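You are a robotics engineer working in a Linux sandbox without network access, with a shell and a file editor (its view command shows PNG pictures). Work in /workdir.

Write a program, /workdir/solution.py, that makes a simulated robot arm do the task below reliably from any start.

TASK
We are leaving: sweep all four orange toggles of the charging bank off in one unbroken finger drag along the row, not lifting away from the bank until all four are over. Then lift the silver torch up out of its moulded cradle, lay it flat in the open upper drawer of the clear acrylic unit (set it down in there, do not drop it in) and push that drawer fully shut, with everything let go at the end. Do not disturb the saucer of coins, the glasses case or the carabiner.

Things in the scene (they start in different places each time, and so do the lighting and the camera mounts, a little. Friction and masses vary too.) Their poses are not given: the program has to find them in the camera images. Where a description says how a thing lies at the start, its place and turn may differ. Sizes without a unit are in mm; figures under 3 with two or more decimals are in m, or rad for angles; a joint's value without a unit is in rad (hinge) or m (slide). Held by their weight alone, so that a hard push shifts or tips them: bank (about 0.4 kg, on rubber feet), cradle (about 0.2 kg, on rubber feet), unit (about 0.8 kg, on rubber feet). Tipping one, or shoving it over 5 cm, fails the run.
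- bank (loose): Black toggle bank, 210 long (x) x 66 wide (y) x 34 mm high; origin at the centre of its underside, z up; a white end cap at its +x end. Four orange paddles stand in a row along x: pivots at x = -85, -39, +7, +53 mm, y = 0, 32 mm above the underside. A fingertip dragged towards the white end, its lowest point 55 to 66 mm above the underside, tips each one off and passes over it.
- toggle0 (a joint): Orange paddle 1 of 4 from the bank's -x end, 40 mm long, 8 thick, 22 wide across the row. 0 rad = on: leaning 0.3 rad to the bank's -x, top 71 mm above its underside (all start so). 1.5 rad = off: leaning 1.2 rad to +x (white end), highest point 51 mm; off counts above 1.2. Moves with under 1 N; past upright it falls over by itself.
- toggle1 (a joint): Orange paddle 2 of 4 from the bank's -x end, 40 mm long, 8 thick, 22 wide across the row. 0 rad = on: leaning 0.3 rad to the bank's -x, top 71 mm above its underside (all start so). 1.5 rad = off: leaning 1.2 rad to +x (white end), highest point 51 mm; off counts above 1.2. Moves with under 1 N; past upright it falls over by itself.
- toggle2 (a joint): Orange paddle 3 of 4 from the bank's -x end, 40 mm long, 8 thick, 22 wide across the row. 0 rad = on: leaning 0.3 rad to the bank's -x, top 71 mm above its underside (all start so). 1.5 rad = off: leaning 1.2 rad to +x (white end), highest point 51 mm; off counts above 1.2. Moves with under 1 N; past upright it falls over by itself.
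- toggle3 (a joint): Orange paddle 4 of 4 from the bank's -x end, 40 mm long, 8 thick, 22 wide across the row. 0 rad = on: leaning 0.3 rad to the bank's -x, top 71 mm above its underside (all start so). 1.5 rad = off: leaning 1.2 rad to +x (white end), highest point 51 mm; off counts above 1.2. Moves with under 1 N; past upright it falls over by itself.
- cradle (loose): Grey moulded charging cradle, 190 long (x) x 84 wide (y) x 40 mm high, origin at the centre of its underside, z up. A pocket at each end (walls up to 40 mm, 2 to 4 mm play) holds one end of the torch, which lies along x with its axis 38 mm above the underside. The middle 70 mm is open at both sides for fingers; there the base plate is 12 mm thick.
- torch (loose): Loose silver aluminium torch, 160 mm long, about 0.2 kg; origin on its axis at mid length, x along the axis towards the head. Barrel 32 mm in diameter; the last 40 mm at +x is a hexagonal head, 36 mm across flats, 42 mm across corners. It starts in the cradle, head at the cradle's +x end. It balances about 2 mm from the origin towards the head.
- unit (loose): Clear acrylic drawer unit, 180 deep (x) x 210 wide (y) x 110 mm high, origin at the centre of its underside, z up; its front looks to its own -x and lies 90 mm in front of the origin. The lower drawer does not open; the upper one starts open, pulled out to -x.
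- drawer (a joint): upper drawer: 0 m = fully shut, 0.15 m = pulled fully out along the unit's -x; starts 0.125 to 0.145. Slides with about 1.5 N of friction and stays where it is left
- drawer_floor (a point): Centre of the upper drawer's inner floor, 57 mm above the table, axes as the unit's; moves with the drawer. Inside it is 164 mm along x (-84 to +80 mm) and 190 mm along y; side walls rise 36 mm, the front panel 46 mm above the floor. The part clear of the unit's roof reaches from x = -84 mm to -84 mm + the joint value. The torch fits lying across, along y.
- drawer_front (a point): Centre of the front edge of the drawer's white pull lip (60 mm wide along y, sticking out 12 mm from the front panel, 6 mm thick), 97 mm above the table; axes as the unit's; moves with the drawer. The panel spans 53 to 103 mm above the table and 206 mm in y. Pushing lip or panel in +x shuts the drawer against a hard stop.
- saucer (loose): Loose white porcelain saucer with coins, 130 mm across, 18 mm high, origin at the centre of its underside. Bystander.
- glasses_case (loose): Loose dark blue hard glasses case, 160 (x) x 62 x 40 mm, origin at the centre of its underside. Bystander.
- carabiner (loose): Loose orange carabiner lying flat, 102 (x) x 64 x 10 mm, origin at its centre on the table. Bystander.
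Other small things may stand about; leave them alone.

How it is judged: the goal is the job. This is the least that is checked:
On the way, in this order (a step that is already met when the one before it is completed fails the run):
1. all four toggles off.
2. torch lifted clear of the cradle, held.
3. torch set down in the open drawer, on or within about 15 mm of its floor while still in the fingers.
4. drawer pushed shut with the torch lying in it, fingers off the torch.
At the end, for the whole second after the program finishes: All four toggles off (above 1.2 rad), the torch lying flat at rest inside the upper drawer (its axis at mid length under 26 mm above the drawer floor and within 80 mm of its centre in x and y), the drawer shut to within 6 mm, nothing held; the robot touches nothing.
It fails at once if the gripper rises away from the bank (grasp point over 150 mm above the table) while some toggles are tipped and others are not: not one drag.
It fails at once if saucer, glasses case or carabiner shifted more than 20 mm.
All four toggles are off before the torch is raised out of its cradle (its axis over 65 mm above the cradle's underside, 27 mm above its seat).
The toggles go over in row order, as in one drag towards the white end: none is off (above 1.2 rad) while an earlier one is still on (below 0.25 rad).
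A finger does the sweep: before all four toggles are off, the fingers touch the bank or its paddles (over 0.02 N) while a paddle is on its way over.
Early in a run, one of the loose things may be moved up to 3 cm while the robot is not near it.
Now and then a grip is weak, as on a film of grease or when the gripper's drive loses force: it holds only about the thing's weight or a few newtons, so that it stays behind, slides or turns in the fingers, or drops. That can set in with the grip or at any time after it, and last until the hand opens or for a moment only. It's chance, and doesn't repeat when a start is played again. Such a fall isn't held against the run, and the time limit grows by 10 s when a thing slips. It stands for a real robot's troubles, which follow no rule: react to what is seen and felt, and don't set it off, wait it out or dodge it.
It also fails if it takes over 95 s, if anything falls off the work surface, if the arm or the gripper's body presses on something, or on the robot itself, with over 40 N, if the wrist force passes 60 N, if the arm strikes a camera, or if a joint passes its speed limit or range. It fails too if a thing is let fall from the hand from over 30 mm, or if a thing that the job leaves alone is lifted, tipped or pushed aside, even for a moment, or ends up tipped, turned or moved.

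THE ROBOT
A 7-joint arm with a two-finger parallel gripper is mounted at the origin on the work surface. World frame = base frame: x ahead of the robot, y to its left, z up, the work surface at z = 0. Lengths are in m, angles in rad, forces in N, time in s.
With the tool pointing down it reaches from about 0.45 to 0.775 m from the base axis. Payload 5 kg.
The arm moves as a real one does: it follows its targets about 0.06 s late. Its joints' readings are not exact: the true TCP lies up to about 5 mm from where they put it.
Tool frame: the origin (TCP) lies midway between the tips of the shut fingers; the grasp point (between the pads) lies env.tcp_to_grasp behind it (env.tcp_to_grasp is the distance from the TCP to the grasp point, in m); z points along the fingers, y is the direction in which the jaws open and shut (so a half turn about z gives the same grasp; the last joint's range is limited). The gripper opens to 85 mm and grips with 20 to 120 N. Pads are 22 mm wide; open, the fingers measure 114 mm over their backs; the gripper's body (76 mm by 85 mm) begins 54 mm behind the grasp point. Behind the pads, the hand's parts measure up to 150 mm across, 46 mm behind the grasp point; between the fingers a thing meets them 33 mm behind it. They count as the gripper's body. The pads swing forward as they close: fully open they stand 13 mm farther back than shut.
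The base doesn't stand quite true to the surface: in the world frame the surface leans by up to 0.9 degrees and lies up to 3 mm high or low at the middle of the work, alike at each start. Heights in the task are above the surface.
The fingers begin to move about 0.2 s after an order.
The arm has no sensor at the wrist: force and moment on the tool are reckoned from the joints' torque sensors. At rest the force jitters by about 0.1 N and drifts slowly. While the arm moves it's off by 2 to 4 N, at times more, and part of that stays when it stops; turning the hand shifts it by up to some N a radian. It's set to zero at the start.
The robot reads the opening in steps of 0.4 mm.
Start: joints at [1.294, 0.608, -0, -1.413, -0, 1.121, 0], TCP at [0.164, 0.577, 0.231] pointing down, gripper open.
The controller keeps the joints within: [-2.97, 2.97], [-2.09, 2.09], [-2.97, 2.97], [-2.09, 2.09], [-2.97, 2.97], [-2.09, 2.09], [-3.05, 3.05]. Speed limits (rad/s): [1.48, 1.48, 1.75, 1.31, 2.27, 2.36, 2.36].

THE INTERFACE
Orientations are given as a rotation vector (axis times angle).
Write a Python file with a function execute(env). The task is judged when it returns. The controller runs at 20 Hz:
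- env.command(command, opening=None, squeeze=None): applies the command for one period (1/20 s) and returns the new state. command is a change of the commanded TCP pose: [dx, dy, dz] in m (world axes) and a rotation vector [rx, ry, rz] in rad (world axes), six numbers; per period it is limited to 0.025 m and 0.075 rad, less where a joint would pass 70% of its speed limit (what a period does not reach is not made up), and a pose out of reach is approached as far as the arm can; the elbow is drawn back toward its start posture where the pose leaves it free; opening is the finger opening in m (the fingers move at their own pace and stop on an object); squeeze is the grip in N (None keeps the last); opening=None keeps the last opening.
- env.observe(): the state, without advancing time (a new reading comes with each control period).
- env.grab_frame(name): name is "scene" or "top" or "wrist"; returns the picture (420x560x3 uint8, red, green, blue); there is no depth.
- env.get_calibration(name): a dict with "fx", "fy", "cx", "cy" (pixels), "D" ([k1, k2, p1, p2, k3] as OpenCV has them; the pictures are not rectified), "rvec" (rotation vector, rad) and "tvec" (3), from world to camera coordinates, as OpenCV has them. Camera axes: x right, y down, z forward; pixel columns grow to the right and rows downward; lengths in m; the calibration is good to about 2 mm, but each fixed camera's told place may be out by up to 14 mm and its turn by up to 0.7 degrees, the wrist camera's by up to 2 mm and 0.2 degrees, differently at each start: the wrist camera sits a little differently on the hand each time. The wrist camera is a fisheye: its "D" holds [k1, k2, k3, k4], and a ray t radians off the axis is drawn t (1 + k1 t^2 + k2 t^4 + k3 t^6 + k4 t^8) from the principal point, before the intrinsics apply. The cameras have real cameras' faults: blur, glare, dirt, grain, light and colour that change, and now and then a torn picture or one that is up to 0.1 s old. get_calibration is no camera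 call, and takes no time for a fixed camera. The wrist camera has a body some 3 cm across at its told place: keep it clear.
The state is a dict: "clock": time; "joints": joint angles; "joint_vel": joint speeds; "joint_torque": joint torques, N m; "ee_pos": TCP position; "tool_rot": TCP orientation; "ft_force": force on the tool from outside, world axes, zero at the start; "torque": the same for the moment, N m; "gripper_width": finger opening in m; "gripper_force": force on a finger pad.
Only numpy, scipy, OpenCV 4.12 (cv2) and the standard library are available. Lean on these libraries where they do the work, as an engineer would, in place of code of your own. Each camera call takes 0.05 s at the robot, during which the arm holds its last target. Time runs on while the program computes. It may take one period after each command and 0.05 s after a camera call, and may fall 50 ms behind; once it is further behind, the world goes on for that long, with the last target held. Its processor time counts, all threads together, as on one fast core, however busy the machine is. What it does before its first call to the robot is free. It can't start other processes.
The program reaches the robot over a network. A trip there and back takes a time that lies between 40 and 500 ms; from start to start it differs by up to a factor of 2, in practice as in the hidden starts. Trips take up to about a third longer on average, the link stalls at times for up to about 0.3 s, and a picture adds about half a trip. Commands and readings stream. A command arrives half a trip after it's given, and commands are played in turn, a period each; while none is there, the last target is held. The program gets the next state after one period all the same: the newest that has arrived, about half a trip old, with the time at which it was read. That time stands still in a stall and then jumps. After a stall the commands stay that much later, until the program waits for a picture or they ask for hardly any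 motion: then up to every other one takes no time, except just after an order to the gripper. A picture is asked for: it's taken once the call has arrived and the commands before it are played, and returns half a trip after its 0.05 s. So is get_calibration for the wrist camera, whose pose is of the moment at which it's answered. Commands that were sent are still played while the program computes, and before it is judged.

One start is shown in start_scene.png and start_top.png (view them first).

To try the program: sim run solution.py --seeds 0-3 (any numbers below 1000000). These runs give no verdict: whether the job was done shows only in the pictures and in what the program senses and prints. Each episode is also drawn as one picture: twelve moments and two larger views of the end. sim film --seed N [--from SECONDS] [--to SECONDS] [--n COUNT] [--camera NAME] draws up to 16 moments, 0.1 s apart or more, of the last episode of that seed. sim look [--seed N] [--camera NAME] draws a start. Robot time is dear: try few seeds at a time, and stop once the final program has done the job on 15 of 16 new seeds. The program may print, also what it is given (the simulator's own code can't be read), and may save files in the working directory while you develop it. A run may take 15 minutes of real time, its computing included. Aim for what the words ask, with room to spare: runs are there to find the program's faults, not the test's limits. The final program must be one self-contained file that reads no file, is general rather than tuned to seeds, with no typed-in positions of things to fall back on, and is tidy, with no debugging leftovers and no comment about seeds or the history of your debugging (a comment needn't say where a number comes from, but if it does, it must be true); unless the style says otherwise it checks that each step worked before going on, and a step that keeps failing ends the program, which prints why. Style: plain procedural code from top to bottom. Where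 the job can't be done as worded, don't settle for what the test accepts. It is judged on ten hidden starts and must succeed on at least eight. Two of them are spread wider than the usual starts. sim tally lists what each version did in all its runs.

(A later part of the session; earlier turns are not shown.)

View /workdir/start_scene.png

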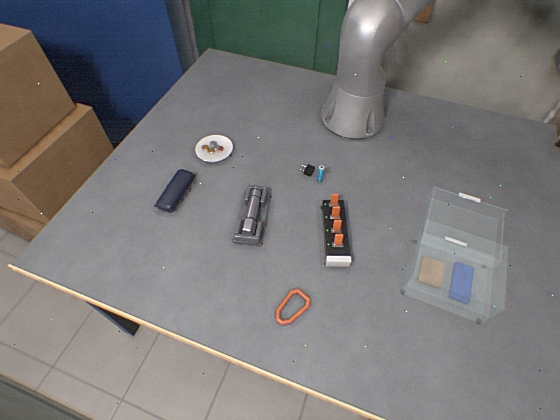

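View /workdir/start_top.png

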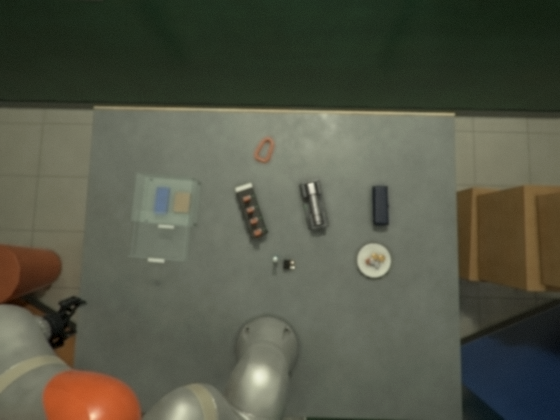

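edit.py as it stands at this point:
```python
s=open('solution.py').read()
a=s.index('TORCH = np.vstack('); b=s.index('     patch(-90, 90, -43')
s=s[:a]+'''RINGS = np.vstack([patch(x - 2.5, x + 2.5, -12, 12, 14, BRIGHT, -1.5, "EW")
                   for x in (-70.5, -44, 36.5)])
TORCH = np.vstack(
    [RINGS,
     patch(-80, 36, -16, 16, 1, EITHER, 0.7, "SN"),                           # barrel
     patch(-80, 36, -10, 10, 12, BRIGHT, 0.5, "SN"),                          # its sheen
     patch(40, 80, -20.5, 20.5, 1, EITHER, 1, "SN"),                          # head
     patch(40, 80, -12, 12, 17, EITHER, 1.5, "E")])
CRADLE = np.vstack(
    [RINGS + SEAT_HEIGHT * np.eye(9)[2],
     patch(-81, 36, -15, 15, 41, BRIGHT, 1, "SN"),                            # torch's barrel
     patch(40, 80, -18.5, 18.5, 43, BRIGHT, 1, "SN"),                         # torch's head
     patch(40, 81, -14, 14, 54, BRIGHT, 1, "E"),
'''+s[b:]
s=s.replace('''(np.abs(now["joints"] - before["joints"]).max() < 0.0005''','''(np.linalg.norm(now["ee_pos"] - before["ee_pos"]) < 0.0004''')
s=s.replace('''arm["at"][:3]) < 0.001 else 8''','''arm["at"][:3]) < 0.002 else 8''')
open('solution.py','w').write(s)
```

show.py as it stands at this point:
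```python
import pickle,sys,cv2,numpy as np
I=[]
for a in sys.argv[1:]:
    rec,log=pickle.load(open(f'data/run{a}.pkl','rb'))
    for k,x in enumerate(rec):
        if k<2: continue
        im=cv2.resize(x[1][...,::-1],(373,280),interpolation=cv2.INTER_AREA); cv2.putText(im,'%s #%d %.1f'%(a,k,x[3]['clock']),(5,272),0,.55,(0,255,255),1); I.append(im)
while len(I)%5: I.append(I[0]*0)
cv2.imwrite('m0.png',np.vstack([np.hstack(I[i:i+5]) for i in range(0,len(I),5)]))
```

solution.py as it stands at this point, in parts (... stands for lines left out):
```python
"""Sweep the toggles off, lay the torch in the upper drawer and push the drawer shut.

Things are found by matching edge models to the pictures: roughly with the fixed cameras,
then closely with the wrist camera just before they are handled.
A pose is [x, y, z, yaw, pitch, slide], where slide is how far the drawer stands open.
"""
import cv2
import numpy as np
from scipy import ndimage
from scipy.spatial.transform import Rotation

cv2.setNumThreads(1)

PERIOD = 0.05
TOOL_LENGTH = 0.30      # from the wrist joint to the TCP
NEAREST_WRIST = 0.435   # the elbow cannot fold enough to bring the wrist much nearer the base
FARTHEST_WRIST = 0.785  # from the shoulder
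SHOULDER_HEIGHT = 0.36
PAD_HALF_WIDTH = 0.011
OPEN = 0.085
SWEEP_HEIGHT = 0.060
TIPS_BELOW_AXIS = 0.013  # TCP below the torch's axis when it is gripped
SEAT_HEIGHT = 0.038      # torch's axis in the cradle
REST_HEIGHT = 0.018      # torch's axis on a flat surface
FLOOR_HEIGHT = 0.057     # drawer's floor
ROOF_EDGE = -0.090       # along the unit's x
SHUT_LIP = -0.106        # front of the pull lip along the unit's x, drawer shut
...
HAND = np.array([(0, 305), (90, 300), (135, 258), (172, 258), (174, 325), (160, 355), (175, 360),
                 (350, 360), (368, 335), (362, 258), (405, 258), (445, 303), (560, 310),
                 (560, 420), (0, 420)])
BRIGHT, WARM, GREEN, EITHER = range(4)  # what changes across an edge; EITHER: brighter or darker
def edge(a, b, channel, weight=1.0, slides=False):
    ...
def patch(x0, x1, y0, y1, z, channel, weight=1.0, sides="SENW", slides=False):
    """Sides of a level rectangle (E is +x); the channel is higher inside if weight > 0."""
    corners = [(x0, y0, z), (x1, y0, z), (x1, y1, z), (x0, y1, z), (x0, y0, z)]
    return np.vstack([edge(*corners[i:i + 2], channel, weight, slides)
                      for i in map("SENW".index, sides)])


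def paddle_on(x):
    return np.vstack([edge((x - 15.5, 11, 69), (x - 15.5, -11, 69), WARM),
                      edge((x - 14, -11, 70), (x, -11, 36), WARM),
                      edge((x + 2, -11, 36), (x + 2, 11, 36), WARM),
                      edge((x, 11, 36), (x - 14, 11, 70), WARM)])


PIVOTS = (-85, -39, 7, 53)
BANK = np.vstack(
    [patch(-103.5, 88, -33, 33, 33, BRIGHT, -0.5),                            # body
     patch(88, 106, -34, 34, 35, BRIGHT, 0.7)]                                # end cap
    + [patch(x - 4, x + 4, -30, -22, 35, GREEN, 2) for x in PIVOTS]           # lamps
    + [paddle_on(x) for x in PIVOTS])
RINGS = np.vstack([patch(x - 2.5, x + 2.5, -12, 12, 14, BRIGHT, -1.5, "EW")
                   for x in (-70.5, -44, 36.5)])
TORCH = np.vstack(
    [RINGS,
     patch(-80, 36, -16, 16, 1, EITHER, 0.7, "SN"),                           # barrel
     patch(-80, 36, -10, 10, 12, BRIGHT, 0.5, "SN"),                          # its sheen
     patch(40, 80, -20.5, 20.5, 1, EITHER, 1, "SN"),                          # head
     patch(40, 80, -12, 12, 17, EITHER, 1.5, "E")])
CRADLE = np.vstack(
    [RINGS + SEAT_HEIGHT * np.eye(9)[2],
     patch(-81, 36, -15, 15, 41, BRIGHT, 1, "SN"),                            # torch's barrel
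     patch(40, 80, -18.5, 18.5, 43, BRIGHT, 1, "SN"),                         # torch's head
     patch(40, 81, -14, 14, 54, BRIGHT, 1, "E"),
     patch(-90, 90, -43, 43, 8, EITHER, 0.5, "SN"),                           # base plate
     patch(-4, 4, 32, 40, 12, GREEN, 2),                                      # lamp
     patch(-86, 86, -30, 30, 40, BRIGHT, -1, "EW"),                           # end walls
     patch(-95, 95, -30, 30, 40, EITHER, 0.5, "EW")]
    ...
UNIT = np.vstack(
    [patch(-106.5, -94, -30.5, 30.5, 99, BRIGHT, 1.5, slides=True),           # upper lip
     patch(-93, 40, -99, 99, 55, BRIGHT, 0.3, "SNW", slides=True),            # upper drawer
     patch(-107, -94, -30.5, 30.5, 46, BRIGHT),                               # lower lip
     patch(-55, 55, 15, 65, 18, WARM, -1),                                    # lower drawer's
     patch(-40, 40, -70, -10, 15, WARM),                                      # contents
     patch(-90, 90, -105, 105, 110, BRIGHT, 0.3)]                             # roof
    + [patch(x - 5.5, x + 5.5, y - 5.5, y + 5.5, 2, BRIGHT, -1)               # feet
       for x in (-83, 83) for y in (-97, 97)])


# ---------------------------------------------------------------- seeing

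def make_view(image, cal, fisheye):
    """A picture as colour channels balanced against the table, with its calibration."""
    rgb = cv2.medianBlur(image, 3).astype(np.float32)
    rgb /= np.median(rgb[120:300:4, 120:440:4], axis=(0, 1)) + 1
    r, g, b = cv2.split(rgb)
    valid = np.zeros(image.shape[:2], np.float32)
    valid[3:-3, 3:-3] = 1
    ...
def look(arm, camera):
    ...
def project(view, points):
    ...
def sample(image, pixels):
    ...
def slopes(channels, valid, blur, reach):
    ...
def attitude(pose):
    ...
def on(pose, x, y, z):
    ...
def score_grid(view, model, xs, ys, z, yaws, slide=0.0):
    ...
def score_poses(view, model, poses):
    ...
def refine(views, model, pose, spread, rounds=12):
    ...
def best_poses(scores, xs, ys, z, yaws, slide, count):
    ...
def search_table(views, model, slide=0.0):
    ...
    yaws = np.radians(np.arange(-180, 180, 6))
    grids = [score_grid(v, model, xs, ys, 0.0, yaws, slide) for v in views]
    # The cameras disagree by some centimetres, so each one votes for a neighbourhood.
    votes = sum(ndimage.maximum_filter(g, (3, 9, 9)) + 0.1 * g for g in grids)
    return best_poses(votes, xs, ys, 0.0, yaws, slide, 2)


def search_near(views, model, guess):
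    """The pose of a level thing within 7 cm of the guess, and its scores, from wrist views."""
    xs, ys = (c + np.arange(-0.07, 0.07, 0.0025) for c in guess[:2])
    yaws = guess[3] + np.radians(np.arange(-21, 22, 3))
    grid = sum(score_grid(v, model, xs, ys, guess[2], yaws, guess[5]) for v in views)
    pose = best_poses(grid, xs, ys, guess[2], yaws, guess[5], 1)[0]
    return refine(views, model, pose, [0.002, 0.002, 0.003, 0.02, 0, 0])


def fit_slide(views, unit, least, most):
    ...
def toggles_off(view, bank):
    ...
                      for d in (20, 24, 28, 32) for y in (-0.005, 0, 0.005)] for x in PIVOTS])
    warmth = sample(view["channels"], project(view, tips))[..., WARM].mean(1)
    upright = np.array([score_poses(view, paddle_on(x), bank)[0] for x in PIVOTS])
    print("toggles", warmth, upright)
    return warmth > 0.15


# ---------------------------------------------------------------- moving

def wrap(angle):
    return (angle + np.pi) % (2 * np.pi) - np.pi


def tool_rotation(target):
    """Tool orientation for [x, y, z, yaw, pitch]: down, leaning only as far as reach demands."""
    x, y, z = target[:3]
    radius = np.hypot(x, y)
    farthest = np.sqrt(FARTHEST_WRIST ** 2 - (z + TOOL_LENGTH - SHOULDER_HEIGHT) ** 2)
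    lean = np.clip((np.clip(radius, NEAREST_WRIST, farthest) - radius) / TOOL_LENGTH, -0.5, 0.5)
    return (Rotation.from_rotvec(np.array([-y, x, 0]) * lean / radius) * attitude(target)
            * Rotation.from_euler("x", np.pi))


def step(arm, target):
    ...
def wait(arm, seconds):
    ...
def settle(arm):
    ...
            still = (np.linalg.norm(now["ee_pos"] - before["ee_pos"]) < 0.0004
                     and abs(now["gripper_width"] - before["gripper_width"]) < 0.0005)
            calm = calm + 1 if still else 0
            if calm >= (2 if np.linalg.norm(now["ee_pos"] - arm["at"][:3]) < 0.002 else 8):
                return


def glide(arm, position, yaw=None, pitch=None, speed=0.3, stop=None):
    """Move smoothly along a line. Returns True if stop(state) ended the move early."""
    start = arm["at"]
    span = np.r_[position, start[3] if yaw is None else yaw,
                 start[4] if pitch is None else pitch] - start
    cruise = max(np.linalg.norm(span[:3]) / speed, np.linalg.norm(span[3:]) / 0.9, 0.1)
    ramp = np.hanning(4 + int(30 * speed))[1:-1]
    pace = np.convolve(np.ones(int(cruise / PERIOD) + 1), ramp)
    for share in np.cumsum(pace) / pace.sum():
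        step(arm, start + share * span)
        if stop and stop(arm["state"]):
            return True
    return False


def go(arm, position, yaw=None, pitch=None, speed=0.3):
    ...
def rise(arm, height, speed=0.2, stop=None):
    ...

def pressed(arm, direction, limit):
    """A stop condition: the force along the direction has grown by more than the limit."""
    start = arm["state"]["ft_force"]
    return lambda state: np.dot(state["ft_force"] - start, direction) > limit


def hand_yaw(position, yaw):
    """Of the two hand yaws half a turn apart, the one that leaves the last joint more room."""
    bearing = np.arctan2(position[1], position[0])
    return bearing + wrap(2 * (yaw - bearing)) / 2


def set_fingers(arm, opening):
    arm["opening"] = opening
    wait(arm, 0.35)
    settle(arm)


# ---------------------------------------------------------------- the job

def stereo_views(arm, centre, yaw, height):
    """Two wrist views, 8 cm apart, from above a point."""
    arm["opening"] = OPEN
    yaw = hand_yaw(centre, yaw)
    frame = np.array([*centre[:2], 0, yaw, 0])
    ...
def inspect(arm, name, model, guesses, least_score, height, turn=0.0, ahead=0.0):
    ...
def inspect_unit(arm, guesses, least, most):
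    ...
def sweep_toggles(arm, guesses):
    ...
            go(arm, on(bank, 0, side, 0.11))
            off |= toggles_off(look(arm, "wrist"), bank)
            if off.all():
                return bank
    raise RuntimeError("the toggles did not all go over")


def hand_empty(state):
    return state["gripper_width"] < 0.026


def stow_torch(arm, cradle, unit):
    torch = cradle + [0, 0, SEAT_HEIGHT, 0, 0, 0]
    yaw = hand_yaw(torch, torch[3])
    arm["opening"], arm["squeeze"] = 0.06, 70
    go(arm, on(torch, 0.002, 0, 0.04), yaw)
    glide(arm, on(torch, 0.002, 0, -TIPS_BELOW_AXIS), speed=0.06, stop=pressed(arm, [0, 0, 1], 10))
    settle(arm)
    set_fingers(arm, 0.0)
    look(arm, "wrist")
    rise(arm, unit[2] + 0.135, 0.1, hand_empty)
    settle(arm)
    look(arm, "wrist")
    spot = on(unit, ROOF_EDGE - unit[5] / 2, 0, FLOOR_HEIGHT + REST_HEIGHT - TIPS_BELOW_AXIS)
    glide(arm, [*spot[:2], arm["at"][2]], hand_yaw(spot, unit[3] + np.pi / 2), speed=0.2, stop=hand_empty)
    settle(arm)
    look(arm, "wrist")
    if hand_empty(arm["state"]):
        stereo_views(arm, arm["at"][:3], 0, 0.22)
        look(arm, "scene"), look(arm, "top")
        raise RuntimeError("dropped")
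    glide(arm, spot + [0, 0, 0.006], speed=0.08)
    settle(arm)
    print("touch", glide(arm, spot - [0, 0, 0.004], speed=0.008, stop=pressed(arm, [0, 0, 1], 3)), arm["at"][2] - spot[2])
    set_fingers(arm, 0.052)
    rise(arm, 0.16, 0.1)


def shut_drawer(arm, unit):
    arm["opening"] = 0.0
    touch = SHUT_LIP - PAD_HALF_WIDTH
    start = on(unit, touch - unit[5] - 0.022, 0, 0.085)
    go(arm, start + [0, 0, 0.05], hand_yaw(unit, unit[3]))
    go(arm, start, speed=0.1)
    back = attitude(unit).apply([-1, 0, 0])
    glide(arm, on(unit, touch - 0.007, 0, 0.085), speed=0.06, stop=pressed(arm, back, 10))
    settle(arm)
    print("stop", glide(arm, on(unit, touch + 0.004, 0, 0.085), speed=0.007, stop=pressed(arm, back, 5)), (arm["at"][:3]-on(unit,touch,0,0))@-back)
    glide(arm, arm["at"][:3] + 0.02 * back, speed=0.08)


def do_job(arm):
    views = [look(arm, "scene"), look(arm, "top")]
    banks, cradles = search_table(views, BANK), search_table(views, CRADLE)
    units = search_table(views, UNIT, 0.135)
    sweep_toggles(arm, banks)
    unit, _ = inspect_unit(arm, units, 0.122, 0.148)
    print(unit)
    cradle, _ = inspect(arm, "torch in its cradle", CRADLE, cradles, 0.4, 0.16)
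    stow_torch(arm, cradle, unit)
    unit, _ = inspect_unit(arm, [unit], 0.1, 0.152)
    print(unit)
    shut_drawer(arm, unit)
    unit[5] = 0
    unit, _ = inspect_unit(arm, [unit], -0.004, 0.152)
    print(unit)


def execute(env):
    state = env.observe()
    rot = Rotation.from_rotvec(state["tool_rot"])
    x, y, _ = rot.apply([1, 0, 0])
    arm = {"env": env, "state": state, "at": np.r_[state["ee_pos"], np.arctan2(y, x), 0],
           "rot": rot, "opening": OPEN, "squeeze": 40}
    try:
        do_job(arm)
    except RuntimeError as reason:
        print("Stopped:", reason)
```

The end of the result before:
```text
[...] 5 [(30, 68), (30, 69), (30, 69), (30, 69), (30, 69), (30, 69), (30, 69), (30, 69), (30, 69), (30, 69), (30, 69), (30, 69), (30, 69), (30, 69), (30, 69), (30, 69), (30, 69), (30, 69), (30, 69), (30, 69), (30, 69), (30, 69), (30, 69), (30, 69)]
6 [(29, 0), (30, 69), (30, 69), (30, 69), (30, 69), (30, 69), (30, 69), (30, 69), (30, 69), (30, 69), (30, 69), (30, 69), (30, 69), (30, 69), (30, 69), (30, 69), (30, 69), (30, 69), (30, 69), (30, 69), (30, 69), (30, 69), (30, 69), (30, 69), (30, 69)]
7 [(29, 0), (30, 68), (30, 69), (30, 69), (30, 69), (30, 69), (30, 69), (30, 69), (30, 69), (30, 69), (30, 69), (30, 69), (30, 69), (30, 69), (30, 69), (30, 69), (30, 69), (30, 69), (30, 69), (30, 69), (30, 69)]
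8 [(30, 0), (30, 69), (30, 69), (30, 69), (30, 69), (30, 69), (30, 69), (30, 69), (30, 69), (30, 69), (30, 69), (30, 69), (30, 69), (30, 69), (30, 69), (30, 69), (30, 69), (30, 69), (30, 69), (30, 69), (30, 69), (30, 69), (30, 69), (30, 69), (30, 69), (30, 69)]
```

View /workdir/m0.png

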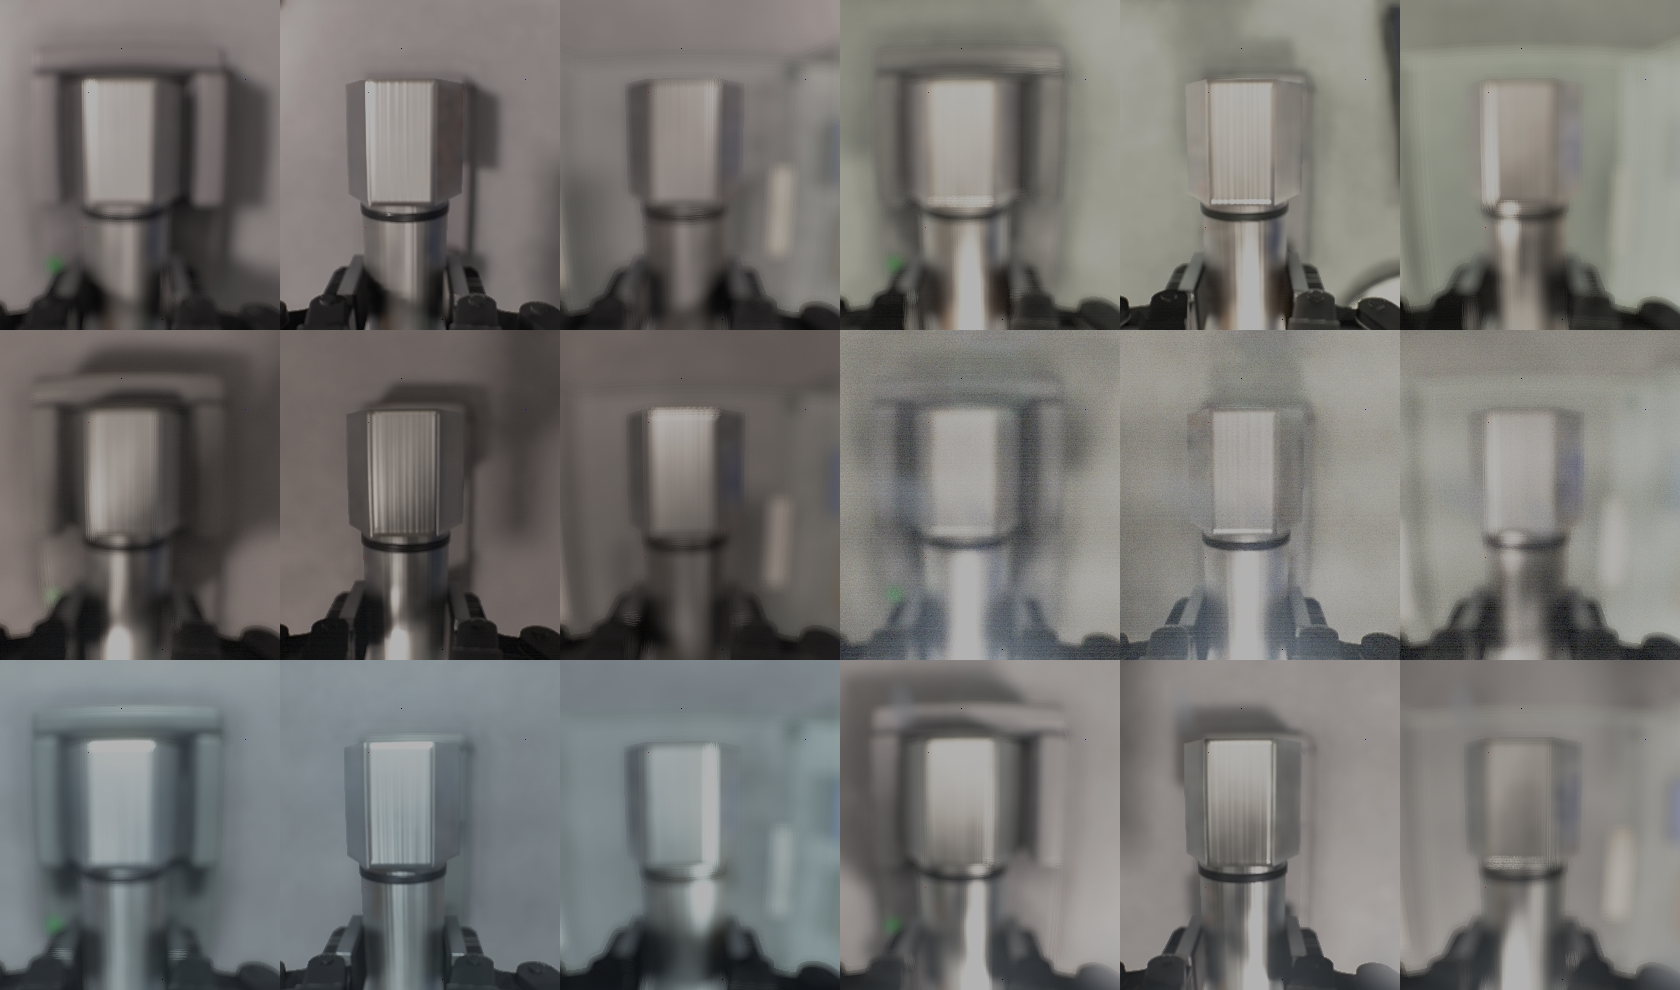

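```bash
cd /workdir; cat > edit.py <<'E'
s=open('solution.py').read()
def rep(a,b):
    global s
    assert s.count(a)==1,a
    s=s.replace(a,b)
def between(a,b,new):
    global s
    i=s.index(a); j=s.index(b,i); s=s[:i]+new+s[j:]
between('def edge(','def paddle_on','''def edge(a, b, channel, weight=1.0, slides=False, spacing=9):
    """Rows [point, tangent, channel, weight, slides]; the channel is higher left of the tangent."""
    a, b = np.array(a, float), np.array(b, float)
    length = np.linalg.norm(b - a)
    n = max(1, round(length / spacing))
    points = a + np.outer((np.arange(n) + 0.5) / n, b - a)
    tangent = np.sign(weight) * (b - a) / length
    return np.c_[points / 1000, np.tile([*tangent, channel, abs(weight), slides], (n, 1))]


def patch(x0, x1, y0, y1, z, channel, weight=1.0, sides="SENW", **options):
    """Sides of a level rectangle (E is +x); the channel is higher inside if weight > 0."""
    corners = [(x0, y0, z), (x1, y0, z), (x1, y1, z), (x0, y1, z), (x0, y0, z)]
    return np.vstack([edge(*corners[i:i + 2], channel, weight, **options)
                      for i in map("SENW".index, sides)])


def arc(x, channel, weight):
    """An edge over the top of the torch's barrel; the channel is higher to -x if weight > 0."""
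    points = [(x, 16 * np.sin(a), 16 * np.cos(a)) for a in np.linspace(-1, 1, 11)]
    return np.vstack([edge(a, b, channel, weight) for a, b in zip(points, points[1:])])


''')
rep('CRADLE = np.vstack(','''HELD_TORCH = np.vstack(
    [patch(40, 80, -11, 11, 18, EITHER, 1, "SN", spacing=4),                  # head's top face
     patch(40, 80, -11, 11, 18, EITHER, 1, "E", spacing=1.5),
     patch(40, 80, -20.5, 20.5, 1, EITHER, 1, "SN", spacing=4),               # head's corners
     patch(-76, 33, -16, 16, 2, EITHER, 1, "SN", spacing=4)]                  # barrel
    + [arc(x + side * 1.7, BRIGHT, -side) for x in (-70.5, -44, 35.5) for side in (-1, 1)])
CRADLE = np.vstack(''')
rep('''

# ---------------------------------------------------------------- seeing''','''
# Solid boxes (x0, x1, y0, y1, z0, z1) that the hand must keep clear of.
BANK_BOXES = [(-105, 105, -33, 33, 0, 35), (-89, 93, -11, 11, 0, 51)]
CRADLE_BOXES = [(-95, 95, -42, 42, 0, 12), (-95, -35, -30, 30, 0, 40), (35, 95, -35, 35, 0, 40)]
UNIT_BOXES = [(-90, 90, -105, 105, 0, 110), (-106, -90, -103, 103, 0, 50)]
DRAWER_BOXES = [(-90, 77, -99, 99, 53, 57), (-94, -90, -103, 103, 53, 103),
                (-90, 77, -99, -95, 53, 93), (-90, 77, 95, 99, 53, 93),
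                (-106, -94, -30, 30, 94, 100)]


# ---------------------------------------------------------------- seeing''')
between('def search_near','# ---------------------------------------------------------------- moving','''def search_near(views, model, guess, slides=(0.0, 0.0)):
    """The pose of a level thing within 7 cm of the guess, and its scores, from wrist views."""
    xs, ys = (c + np.arange(-0.07, 0.07, 0.0025) for c in guess[:2])
    yaws = guess[3] + np.radians(np.arange(-21, 22, 3))
    grid = sum(score_grid(v, model, xs, ys, guess[2], yaws, guess[5]) for v in views)
    pose = best_poses(grid, xs, ys, guess[2], yaws, guess[5], 1)[0]
    rigid = model[:, 8] == 0
    pose, scores = refine(views, model[rigid], pose, [0.002, 0.002, 0.003, 0.02, 0, 0])
    if rigid.all():
        return pose, scores
    tries = np.tile(pose, (160, 1))
    tries[:, 5] = np.linspace(*slides, len(tries))
    pose = tries[sum(score_poses(v, model, tries) for v in views).argmax()]
    return refine(views, model, pose, [0.001, 0.001, 0.0015, 0.005, 0, 0.001], 8)


def search_torch(views, centre, reach, heights):
    """The best pose of the torch, lying level or aslant about a point, and its mean score."""
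    xs, ys = (c + np.arange(-reach, reach, 0.003) for c in centre[:2])
    yaws = np.radians(np.arange(-180, 180, 5))
    fits = []
    for z in heights:
        grid = sum(score_grid(v, TORCH, xs, ys, z, yaws) for v in views)
        fits += [refine(views, TORCH, pose, [0.003, 0.003, 0.008, 0.03, 0.2, 0])
                 for pose in best_poses(grid, xs, ys, z, yaws, 0, 2 if reach > 0.1 else 1)]
    pose = max(fits, key=lambda fit: fit[1].sum())[0]
    reversed_pose = pose * [1, 1, 1, 1, -1, 1] + [0, 0, 0, np.pi, 0, 0]
    fits += [refine(views, TORCH, p, [0.005, 0.005, 0.004, 0.02, 0.1, 0])
             for p in (pose, reversed_pose)]
    pose, scores = max(fits, key=lambda fit: fit[1].sum())
    return pose, scores.mean()


def toggles_off(view, bank):
    """For each paddle, whether it shows orange where it lies when off and leaves its pivot bare."""
    def warmth(spots):
        points = [[on(bank, (x + dx) / 1000, y, z / 1000) for dx, z in spots
                   for y in np.linspace(-0.01, 0.01, 7)] for x in PIVOTS]
        return sample(view["channels"], project(view, np.array(points)))[..., WARM].mean(1)

    lying = warmth([(10, 40), (14, 42), (18, 43)])
    standing = warmth([(-6, 35), (-7, 35)])
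    print("DBG toggles", lying, standing)
    return (lying > 0.06) & (lying > 1.3 * standing)


''')
between('def tool_rotation','def wait(','''def hand_attitude(target):
    """Orientation (z up the fingers) for [x, y, z, yaw, pitch, roll], leaning if reach needs it."""
    x, y, z = target[:3]
    radius = np.hypot(x, y)
    farthest = np.sqrt(FARTHEST_WRIST ** 2 - (z + TOOL_LENGTH - SHOULDER_HEIGHT) ** 2)
    lean = np.clip((np.clip(radius, NEAREST_WRIST, farthest) - radius) / TOOL_LENGTH, -0.5, 0.5)
    return (Rotation.from_rotvec(np.array([-y, x, 0]) * lean / radius)
            * Rotation.from_euler("ZYX", target[3:]))


def step(arm, target):
    """Command the TCP to [x, y, z, yaw, pitch, roll] for one period."""
    rot = hand_attitude(target)
    change = np.r_[target[:3] - arm["at"][:3], (rot * arm["rot"].inv()).as_rotvec()]
    repaid = np.clip(arm["owed"], -REPAY_STEP, REPAY_STEP)
    arm["state"] = arm["env"].command(change + repaid, arm["opening"], arm["squeeze"])
    arm["at"], arm["rot"], arm["owed"] = np.array(target), rot, arm["owed"] - repaid


''')
rep('PAD_HALF_WIDTH = 0.011','REPAY_STEP = np.repeat([0.003, 0.015], 3)  # per period, for motion that the controller cut off\nTOOL_TO_HAND = Rotation.from_euler("x", np.pi)\nPAD_HALF_WIDTH = 0.011')
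between('def glide(','def rise(','''def glide(arm, position, angles=None, speed=0.3, stop=None):
    """Move smoothly along a line. Returns True if stop(state) ended the move early."""
    start = arm["at"]
    span = np.r_[position, start[3:] if angles is None else angles] - start
    cruise = max(np.linalg.norm(span[:3]) / speed, np.linalg.norm(span[3:]) / 1.0, 0.1)
    ramp = np.hanning(4 + int(30 * speed))[1:-1]
    pace = np.convolve(np.ones(int(cruise / PERIOD) + 1), ramp)
    for share in np.cumsum(pace) / pace.sum():
        step(arm, start + share * span)
        if stop and stop(arm["state"]):
            return True
    return False


def go(arm, position, angles=None, speed=0.3, stop=None):
    """As glide, but in free space: come to rest and make up what the controller cut off."""
    if glide(arm, position, angles, speed, stop):
        return True
    for _ in range(4):
        settle(arm)
        reached = Rotation.from_rotvec(arm["state"]["tool_rot"]) * TOOL_TO_HAND
        owed = np.r_[position - arm["state"]["ee_pos"], (arm["rot"] * reached.inv()).as_rotvec()]
        periods = np.abs(owed / REPAY_STEP).max()
        if periods < 0.25:
            return False
        print("DBG make up", owed)
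        arm["owed"] = owed
        wait(arm, PERIOD * np.ceil(periods))
    raise RuntimeError(f"the arm cannot reach {np.round(position, 3)}")


''')
between('def hand_yaw','def set_fingers','''def upright(position, yaw):
    """Angles of a downward hand: of two yaws half a turn apart, the easier for the last joint."""
    bearing = np.arctan2(position[1], position[0])
    return [bearing + wrap(2 * (yaw - bearing)) / 2, 0, 0]


''')
between('# ---------------------------------------------------------------- the job','    try:\n        do_job','''def hand_empty(state):
    return state["gripper_width"] < 0.024


# ---------------------------------------------------------------- looking closely

def stereo_views(arm, centre, yaw, height):
    """Two wrist views, 8 cm apart, from above a point."""
    arm["opening"] = OPEN
    angles = upright(centre, yaw)
    frame = np.r_[centre[:2], 0, angles]
    stations = sorted((on(frame, -0.035, y, height) for y in (-0.04, 0.04)),
                      key=lambda p: np.linalg.norm(p - arm["at"][:3]))
    rise(arm, TRAVEL_HEIGHT)
    views = []
    for station in stations:
        go(arm, station, angles)
        views.append(look(arm, "wrist"))
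    return views


def inspect(arm, name, model, guesses, least_score, height, turn=0.0, slides=(0.0, 0.0)):
    """Find a thing closely with the wrist camera, trying the rough poses in turn."""
    for guess in guesses:
        for attempt in range(2):
            views = stereo_views(arm, on(guess, -guess[5] / 2, 0, 0),
                                 guess[3] + turn - 0.3 * attempt, height + 0.02 * attempt)
            pose, scores = search_near(views, model, guess, slides)
            print("DBG", name, arm["state"]["clock"], pose, scores, np.round(pose - guess, 3)[:4])
            if scores.mean() > least_score and scores.min() > 0.55 * scores.max():
                return pose, views
            if scores.max() > least_score:
                guess = pose
    raise RuntimeError(f"the wrist camera cannot find the {name}")


def inspect_unit(arm, guesses, slides):
    return inspect(arm, "drawer unit", UNIT, guesses, 0.45, 0.25, np.pi / 2, slides)


def find_torch(arm, near):
    """The pose of the torch after it has slipped from the hand near a point."""
    for attempt in range(3):
        views = stereo_views(arm, near, arm["at"][3] + 0.8 * bool(attempt), 0.27)
        torch, score = search_torch(views, near, 0.2, (0.02, 0.045, 0.07, 0.095, 0.125))
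        print("DBG far", arm["state"]["clock"], torch, score)
        if score > 0.5:
            views = stereo_views(arm, torch, torch[3], max(torch[2] + 0.13, 0.16))
            torch, score = search_torch(views, torch, 0.04, torch[2] + np.array([-0.015, 0, 0.015]))
            print("DBG close", arm["state"]["clock"], torch, score)
            if score > 0.7:
                return torch
        # It may have rolled out of sight: ask the fixed camera that sees under the arm.
        near = search_table([look(arm, "scene")], TORCH)[attempt % 2]
    raise RuntimeError("the torch slipped from the hand and cannot be found")


def torch_in_hand(arm, expected):
    """The held torch's pose in the hand's frame: as expected, unless it is seen to have moved."""
    view = look(arm, "wrist")
    view["valid"][245:] = 0
    view["cal"] = dict(view["cal"], tvec=view["cal"]["tvec"] + view["rot"] @ arm["at"][:3])
    view["rot"] = view["rot"] @ arm["rot"].as_matrix()
    kept, kept_score = refine([view], HELD_TORCH, expected, [0.001, 0.002, 0, 0, 0, 0], 6)
    tries = np.array([[x * np.cos(p), kept[1], expected[2] - x * np.sin(p) * np.cos(kept[3]),
                       kept[3], p, 0]
                      for x in np.arange(-0.04, 0.04, 0.0015) for p in np.arange(-0.9, 0.9, 0.06)])
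    moved = tries[score_poses(view, HELD_TORCH, tries).argmax()]
    moved, moved_score = refine([view], HELD_TORCH, moved, [0.001, 0.001, 0, 0, 0.03, 0], 6)
    print("DBG held", kept, kept_score, moved, moved_score)
    seen = moved if moved_score[0] > 1.2 * kept_score[0] else kept
    return seen * [1, 0, 1, 1, 1, 1]


def drawer_pose(unit):
    return np.r_[on(unit, -unit[5], 0, 0), unit[3:]]


def lies_in_drawer(torch, unit):
    drawer = drawer_pose(unit)
    x, y, z = attitude(drawer).inv().apply(torch[:3] - drawer[:3])
    return (abs(x + 0.006) < 0.075 and abs(y) < 0.075 and abs(torch[4]) < 0.12
            and abs(z - FLOOR_HEIGHT - REST_HEIGHT) < 0.008)


# ---------------------------------------------------------------- the toggles

def sweep_toggles(arm, bank):
    """Drag the shut fingers along the row, and stay low until all four are seen to be off."""
    for height in (SWEEP_HEIGHT, SWEEP_HEIGHT - 0.003):
        arm["opening"] = 0.0
        go(arm, on(bank, -0.124, 0, 0.11), upright(bank, bank[3]), 0.2)
        go(arm, on(bank, -0.124, 0, height), speed=0.1)
        glide(arm, on(bank, 0.095, 0, height), speed=0.07,
              stop=pressed(arm, attitude(bank).apply([-1, 0, 0]), 15))
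        rise(arm, bank[2] + 0.11)
        arm["opening"] = OPEN
        off = np.zeros(4, bool)
        for side in (0, 0.02, -0.02):
            go(arm, on(bank, 0, side, 0.11), speed=0.15)
            off |= toggles_off(look(arm, "wrist"), bank)
            if off.all():
                return
    raise RuntimeError("the toggles did not all go over")


# ---------------------------------------------------------------- the torch

def hand_points(opening):
    """Points on the fingers, their links, the gripper's body and the camera (hand's frame)."""
    half = opening * 500
    parts = [((-11, 0, 11), (half, half + 8), (3, 14)),
             ((-11, 0, 11), (half, half + 15), (25, 35, 45)),
             ((-18, 18), (half, half + 22), (55,)),
             ((-18, 18), (half + 15, 60 + half / 3), (65, 80, 95)),
             ((-38, 0, 38), (0, 42), (73, 100)),
             ((55, 90), (20,), (125, 150))]
    return np.array([(x, side * y, z) for part in parts
                     for x, y, z, side in itertools.product(*part, (-1, 1))]) / 1000


def clearance(points, solids):
    """Least distance of the points from the solids, negative inside them."""
    least = np.inf
    for pose, boxes in solids:
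        boxes = np.array(boxes) / 1000
        local = ((points - pose[:3]) @ attitude(pose).as_matrix())[:, None]
        least = min(least, np.maximum(boxes[:, ::2] - local, local - boxes[:, 1::2]).max(2).min())
    return least


def plan_grasp(torch, solids, blocked):
    """The plainest grasp that has room and is not among the blocked: (choice, target, opening)."""
    yaw = upright(torch, torch[3])[0]
    slope = np.clip(torch[4] * np.cos(yaw - torch[3]), -0.45, 0.45) * (abs(torch[4]) > 0.06)
    choices = itertools.product((0, -0.01, 0.01, -0.02, 0.02, -0.035), (0, -0.3, 0.3),
                                (0, -0.2, 0.2, -0.4, 0.4, -0.6, 0.6), (0, 0.016))
    best = None
    for choice in sorted(choices, key=lambda c: np.abs(c) @ [40, 2, 2, 20]):
        shift, pitch, roll, narrowing = choice
        if any(abs(shift - b[0]) < 0.015 and narrowing <= b[3] for b in blocked):
            continue
        target = np.r_[on(torch, 0.002 + shift, 0, 0), yaw, slope + pitch, roll]
        target[:3] -= hand_attitude(target).apply([0, 0, TIPS_BELOW_AXIS - 0.006 * abs(roll)])
        opening = GRASP_OPENING - narrowing
        points = target[:3] + hand_attitude(target).apply(hand_points(opening))
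        room = min(clearance(points, solids), points[:, 2].min() - torch[2] + 0.021)
        if best is None or room > best[0] + 0.001:
            best = room, choice, target, opening
        if room > 0.004:
            break
    if best is None or best[0] < -0.004:
        raise RuntimeError("there is no room for the fingers round the torch")
    print("DBG grasp", best)
    return best[1:]


def grip_torch(arm, torch, solids, blocked):
    """Close the fingers on the torch. Returns its pose in the hand's frame, or None."""
    choice, target, arm["opening"] = plan_grasp(torch, solids, blocked)
    arm["squeeze"] = 70
    above = target[:3] + hand_attitude(target).apply([0, 0, 0.085])
    go(arm, above, target[3:], 0.2)
    obstacle = pressed(arm, UP, 8)
    if (glide(arm, (above + target[:3]) / 2, speed=0.1, stop=obstacle)
            or glide(arm, target[:3], speed=0.05, stop=obstacle)):
        print("The fingers met something beside the torch.")
        blocked.append(choice)
    else:
        set_fingers(arm, 0.0)
        if not hand_empty(arm["state"]) and arm["state"]["gripper_width"] < 0.041:
            position = arm["rot"].inv().apply(torch[:3] - target[:3])
            x, _, z = (arm["rot"].inv() * attitude(torch)).apply([1, 0, 0])
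            return np.r_[position, np.pi * (x < 0), -np.arcsin(z), 0]
        print("The fingers missed the torch.")
        set_fingers(arm, RELEASE_OPENING)
    glide(arm, above, speed=0.1)
    return None


def lift_torch(arm, held, unit):
    """Lift the torch above everything. Returns its pose in the hand, or None if it slipped out."""
    if go(arm, arm["at"][:3] + arm["rot"].apply([0, 0, 0.08]), speed=0.1, stop=hand_empty):
        return None
    held = torch_in_hand(arm, held)
    droop = 0.08 * abs(np.sin(held[4])) + 0.08 * abs(np.sin(arm["at"][4]))
    rise(arm, unit[2] + 0.135 + droop, 0.1, hand_empty)
    return None if hand_empty(arm["state"]) else held


def laying_target(held, unit):
    """The hand's target that lays the held torch across the middle of the drawer's clear part."""
    spot = on(unit, ROOF_EDGE - unit[5] / 2, 0, FLOOR_HEIGHT + REST_HEIGHT)
    target = np.r_[spot, upright(spot, unit[3] + np.pi / 2)]
    target[4] = np.clip(-held[4] * np.cos(held[3]), -0.45, 0.45)
    target[:3] -= hand_attitude(target).apply(held[:3])
    return target


def touch_down(arm, lowest):
    """Lower the hand slowly until it stands still with the torch's weight taken off it."""
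    borne = pressed(arm, UP, 2.3)
    while glide(arm, lowest, speed=0.01, stop=lambda state: borne(state) or hand_empty(state)):
        settle(arm)
        if borne(arm["state"]) or hand_empty(arm["state"]) or arm["at"][2] < lowest[2] + 1e-4:
            return


def lay_torch(arm, held, unit):
    """Carry the torch to the drawer and set it down. Returns whether it was held to the end."""
    target = laying_target(held, unit)
    if go(arm, np.r_[target[:2], arm["at"][2]], target[3:], 0.2, hand_empty):
        return False
    held = torch_in_hand(arm, held)
    target = laying_target(held, unit)
    slant = 0.08 * abs((hand_attitude(target) * attitude(held)).apply([1, 0, 0])[2])
    glide(arm, np.r_[target[:2], arm["at"][2]], target[3:], 0.1)
    obstacle = pressed(arm, UP, 6)
    stopped = glide(arm, target[:3] + (0.012 + slant) * UP, speed=0.06,
                    stop=lambda state: obstacle(state) or hand_empty(state))
    settle(arm)
    if stopped and not hand_empty(arm["state"]):
        go(arm, arm["at"][:3] + 0.015 * UP, speed=0.05)
    touch_down(arm, target[:3] - 0.005 * UP)
    print("DBG touch", arm["state"]["clock"], arm["at"][2] - target[2], stopped)
    if hand_empty(arm["state"]):
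        return False
    set_fingers(arm, RELEASE_OPENING)
    glide(arm, arm["at"][:3] + arm["rot"].apply([0, 0, 0.05]), speed=0.1)
    return True


def stow_torch(arm, bank, cradle, unit):
    """Get the torch lying in the drawer, picking it up again if it slips. Returns the unit."""
    torch = cradle + [0, 0, SEAT_HEIGHT, 0, 0, 0]
    blocked = []
    for _ in range(4):
        solids = [(bank, BANK_BOXES), (cradle, CRADLE_BOXES), (unit, UNIT_BOXES),
                  (drawer_pose(unit), DRAWER_BOXES)]
        held = grip_torch(arm, torch, solids, blocked)
        if held is not None:
            held = lift_torch(arm, held, unit)
        laid = held is not None and lay_torch(arm, held, unit)
        near = arm["state"]["ee_pos"]
        if laid:
            unit, views = inspect_unit(arm, [unit], (unit[5] - 0.03, 0.152))
            torch, score = search_torch(views, near, 0.06, [unit[2] + FLOOR_HEIGHT + REST_HEIGHT])
            print("DBG laid", attitude(unit).inv().apply(torch[:3] - unit[:3]), torch[3:5] - unit[3:5], score)
            if score > 0.6 and lies_in_drawer(torch, unit):
                return unit
        print("The torch is not set down in the drawer: looking for it.")
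        torch = find_torch(arm, near)
        if laid and lies_in_drawer(torch, unit):
            return unit
    raise RuntimeError("the torch could not be laid in the drawer")


# ---------------------------------------------------------------- the drawer

def shut_drawer(arm, unit):
    """Push the lip with the shut fingers up to the stop, and see that the drawer is shut."""
    for attempt in range(3):
        arm["opening"] = 0.0
        out = attitude(unit).apply([-1, 0, 0])
        shut = on(unit, SHUT_LIP - PAD_HALF_WIDTH + 0.002 * attempt, 0, 0.085)
        start = shut + (unit[5] + 0.024) * out
        go(arm, start + 0.05 * UP, upright(unit, unit[3]))
        go(arm, start, speed=0.1)
        if not glide(arm, shut + 0.005 * out, speed=0.06, stop=pressed(arm, out, 11)):
            glide(arm, shut + 0.001 * out, speed=0.01)
            glide(arm, shut - 0.003 * out, speed=0.007, stop=pressed(arm, out, 2.5))
            wait(arm, 0.1)
        glide(arm, arm["at"][:3] + 0.02 * out, speed=0.08)
        unit, views = inspect_unit(arm, [np.r_[unit[:5], 0]], (-0.004, unit[5] + 0.004))
        if unit[5] < 0.0035:
            return unit, views
    raise RuntimeError("the drawer does not shut")


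# ---------------------------------------------------------------- the job

def do_job(arm):
    views = [look(arm, "scene"), look(arm, "top")]
    banks, cradles = search_table(views, BANK), search_table(views, CRADLE)
    units = search_table(views, UNIT, slide=0.135)

    bank, _ = inspect(arm, "toggle bank", BANK, banks, 0.6, 0.18)
    sweep_toggles(arm, bank)

    unit, _ = inspect_unit(arm, units, (0.115, 0.152))
    cradle, _ = inspect(arm, "torch in its cradle", CRADLE, cradles, 0.45, 0.16)
    unit = stow_torch(arm, bank, cradle, unit)

    unit, views = shut_drawer(arm, unit)
    torch, score = search_torch(views, unit, 0.08, [unit[2] + FLOOR_HEIGHT + REST_HEIGHT])
    print("DBG end", attitude(unit).inv().apply(torch[:3] - unit[:3]), torch[3:5] - unit[3:5], score)
    if not lies_in_drawer(torch, unit):
        raise RuntimeError("the drawer is shut, but the torch is not seen lying flat in it")
    print("Done: toggles off, torch in the drawer, drawer shut.")


def execute(env):
    state = env.observe()
    rot = Rotation.from_rotvec(state["tool_rot"]) * TOOL_TO_HAND
    arm = {"env": env, "state": state, "at": np.r_[state["ee_pos"], rot.as_euler("ZYX")],
           "rot": rot, "owed": np.zeros(6), "opening": OPEN, "squeeze": 40}
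''')
rep('import cv2\n','import itertools\n\nimport cv2\n')
rep('OPEN = 0.085\n','OPEN, GRASP_OPENING, RELEASE_OPENING = 0.085, 0.060, 0.050\nUP = np.array([0.0, 0.0, 1.0])\nTRAVEL_HEIGHT = 0.145\n')
open('solution.py','w').write(s)
E
python3 edit.py; cat > t6.py <<'E'
import solution
from solution import *
import pickle,sys,time
np.set_printoptions(precision=3,suppress=True,linewidth=170)
for a in sys.argv[1:]:
    rec,log=pickle.load(open(f'data/run{a}.pkl','rb')); print(a)
    V=[make_view(x[1],x[2],x[0]=='wrist') for x in rec]
    b=search_near(V[2:4],BANK,search_table(V[:2],BANK)[0])[0]
    print(toggles_off(V[2],b),toggles_off(V[4],b))
    for k,(n,im,c,st) in list(enumerate(rec)):
        if .026<st['gripper_width']<.04 and st['ee_pos'][2]>.08:
            solution.look=lambda a,n:V[k]
            torch_in_hand(dict(at=st['ee_pos'],rot=Rotation.from_rotvec(st['tool_rot'])*TOOL_TO_HAND),np.array([-.002,0,.013,0,0,0]))
E
python3 t6.py 0 1 2 3 4 5 6 7 8
```

```text
0
DBG toggles [0.048 0.043 0.049 0.044] [0.421 0.475 0.503 0.439]
DBG toggles [0.269 0.307 0.238 0.265] [-0.023  0.06   0.05   0.132]
[False False False False] [ True  True  True  True]
DBG held [-0.002  0.001  0.013  0.     0.     0.   ] [0.472] [-0.002  0.     0.013  0.     0.015  0.   ] [0.473]
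DBG held [-0.001  0.001  0.013  0.     0.     0.   ] [0.457] [-0.002  0.001  0.013  0.     0.036  0.   ] [0.471]
1
DBG toggles [-0.016 -0.01  -0.004 -0.013] [0.433 0.434 0.472 0.621]
DBG toggles [0.882 0.894 0.948 0.768] [-0.025  0.005  0.055  0.116]
[False False False False] [ True  True  True  True]
DBG held [-0.002  0.002  0.013  0.     0.     0.   ] [0.544] [-0.002  0.003  0.013  0.     0.021  0.   ] [0.57]
DBG held [-0.002  0.003  0.013  0.     0.     0.   ] [0.533] [-0.002  0.003  0.013  0.     0.003  0.   ] [0.533]
2
DBG toggles [-0.044 -0.048 -0.049 -0.043] [0.474 0.466 0.498 0.516]
DBG toggles [0.556 0.571 0.543 0.551] [-0.034 -0.051 -0.063 -0.025]
[False False False False] [ True  True  True  True]
DBG held [-0.002  0.001  0.013  0.     0.     0.   ] [0.575] [-0.003  0.001  0.013  0.     0.043  0.   ] [0.629]
DBG held [-0.001  0.001  0.013  0.     0.     0.   ] [0.573] [-0.002  0.001  0.013  0.     0.026  0.   ] [0.587]
3
DBG toggles [0.024 0.019 0.02  0.014] [0.735 0.741 0.751 0.69 ]
DBG toggles [0.701 0.72  0.73  0.686] [-0.136 -0.123 -0.147 -0.107]
[False False False False] [ True  True  True  True]
DBG held [-0.002  0.001  0.013  0.     0.     0.   ] [0.627] [-0.002  0.001  0.013  0.     0.019  0.   ] [0.655]
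DBG held [-0.002  0.001  0.013  0.     0.     0.   ] [0.476] [-0.003  0.001  0.013  0.     0.088  0.   ] [0.51]
4
DBG toggles [0.028 0.031 0.033 0.03 ] [0.541 0.572 0.587 0.513]
DBG toggles [0.572 0.6   0.425 0.293] [-0.143 -0.003 -0.012  0.077]
[False False False False] [ True  True  True  True]
DBG held [-0.001  0.001  0.013  0.     0.     0.   ] [0.364] [-0.004  0.003  0.013  0.     0.114  0.   ] [0.578]
DBG held [-0.001  0.002  0.013  0.     0.     0.   ] [0.32] [-0.004  0.004  0.013  0.     0.16   0.   ] [0.361]
5
DBG toggles [0.015 0.014 0.014 0.011] [0.441 0.446 0.46  0.7  ]
DBG toggles [0.81  0.822 0.809 0.807] [-0.024 -0.026 -0.037  0.013]
[False False False False] [ True  True  True  True]
DBG held [-0.002  0.001  0.013  0.     0.     0.   ] [0.737] [-0.002  0.001  0.013  0.     0.008  0.   ] [0.74]
DBG held [-0.001  0.001  0.013  0.     0.     0.   ] [0.547] [-0.002  0.001  0.013  0.     0.042  0.   ] [0.561]
6
DBG toggles [ 0.001 -0.007 -0.004  0.007] [0.411 0.486 0.492 0.596]
DBG toggles [0.562 0.566 0.41  0.483] [-0.031 -0.002 -0.018  0.042]
[False False False False] [ True  True  True  True]
DBG held [-0.001  0.001  0.013  0.     0.     0.   ] [0.398] [-0.003 -0.     0.013  0.     0.104  0.   ] [0.478]
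DBG held [-0.001  0.001  0.013  0.     0.     0.   ] [0.414] [-0.001  0.001  0.013  0.     0.015  0.   ] [0.415]
7
DBG toggles [0.014 0.009 0.01  0.049] [0.727 0.728 0.748 0.68 ]
DBG toggles [0.671 0.691 0.693 0.691] [ 0.003  0.001 -0.003  0.072]
[False False False False] [ True  True  True  True]
DBG held [-0.002  0.002  0.013  0.     0.     0.   ] [0.639] [-0.003  0.002  0.013  0.     0.017  0.   ] [0.654]
DBG held [-0.002  0.001  0.013  0.     0.     0.   ] [0.42] [-0.004  0.001  0.013  0.     0.047  0.   ] [0.429]
8
DBG toggles [0.009 0.007 0.016 0.018] [0.375 0.335 0.43  0.487]
DBG toggles [0.626 0.644 0.592 0.559] [ 0.002  0.007 -0.008  0.043]
[False False False False] [ True  True  True  True]
DBG held [-0.002  0.002  0.013  0.     0.     0.   ] [0.703] [-0.002  0.002  0.013  0.     0.019  0.   ] [0.713]
DBG held [-0.001  0.002  0.013  0.     0.     0.   ] [0.515] [-0.001  0.001  0.013  0.    -0.006  0.   ] [0.516]
```

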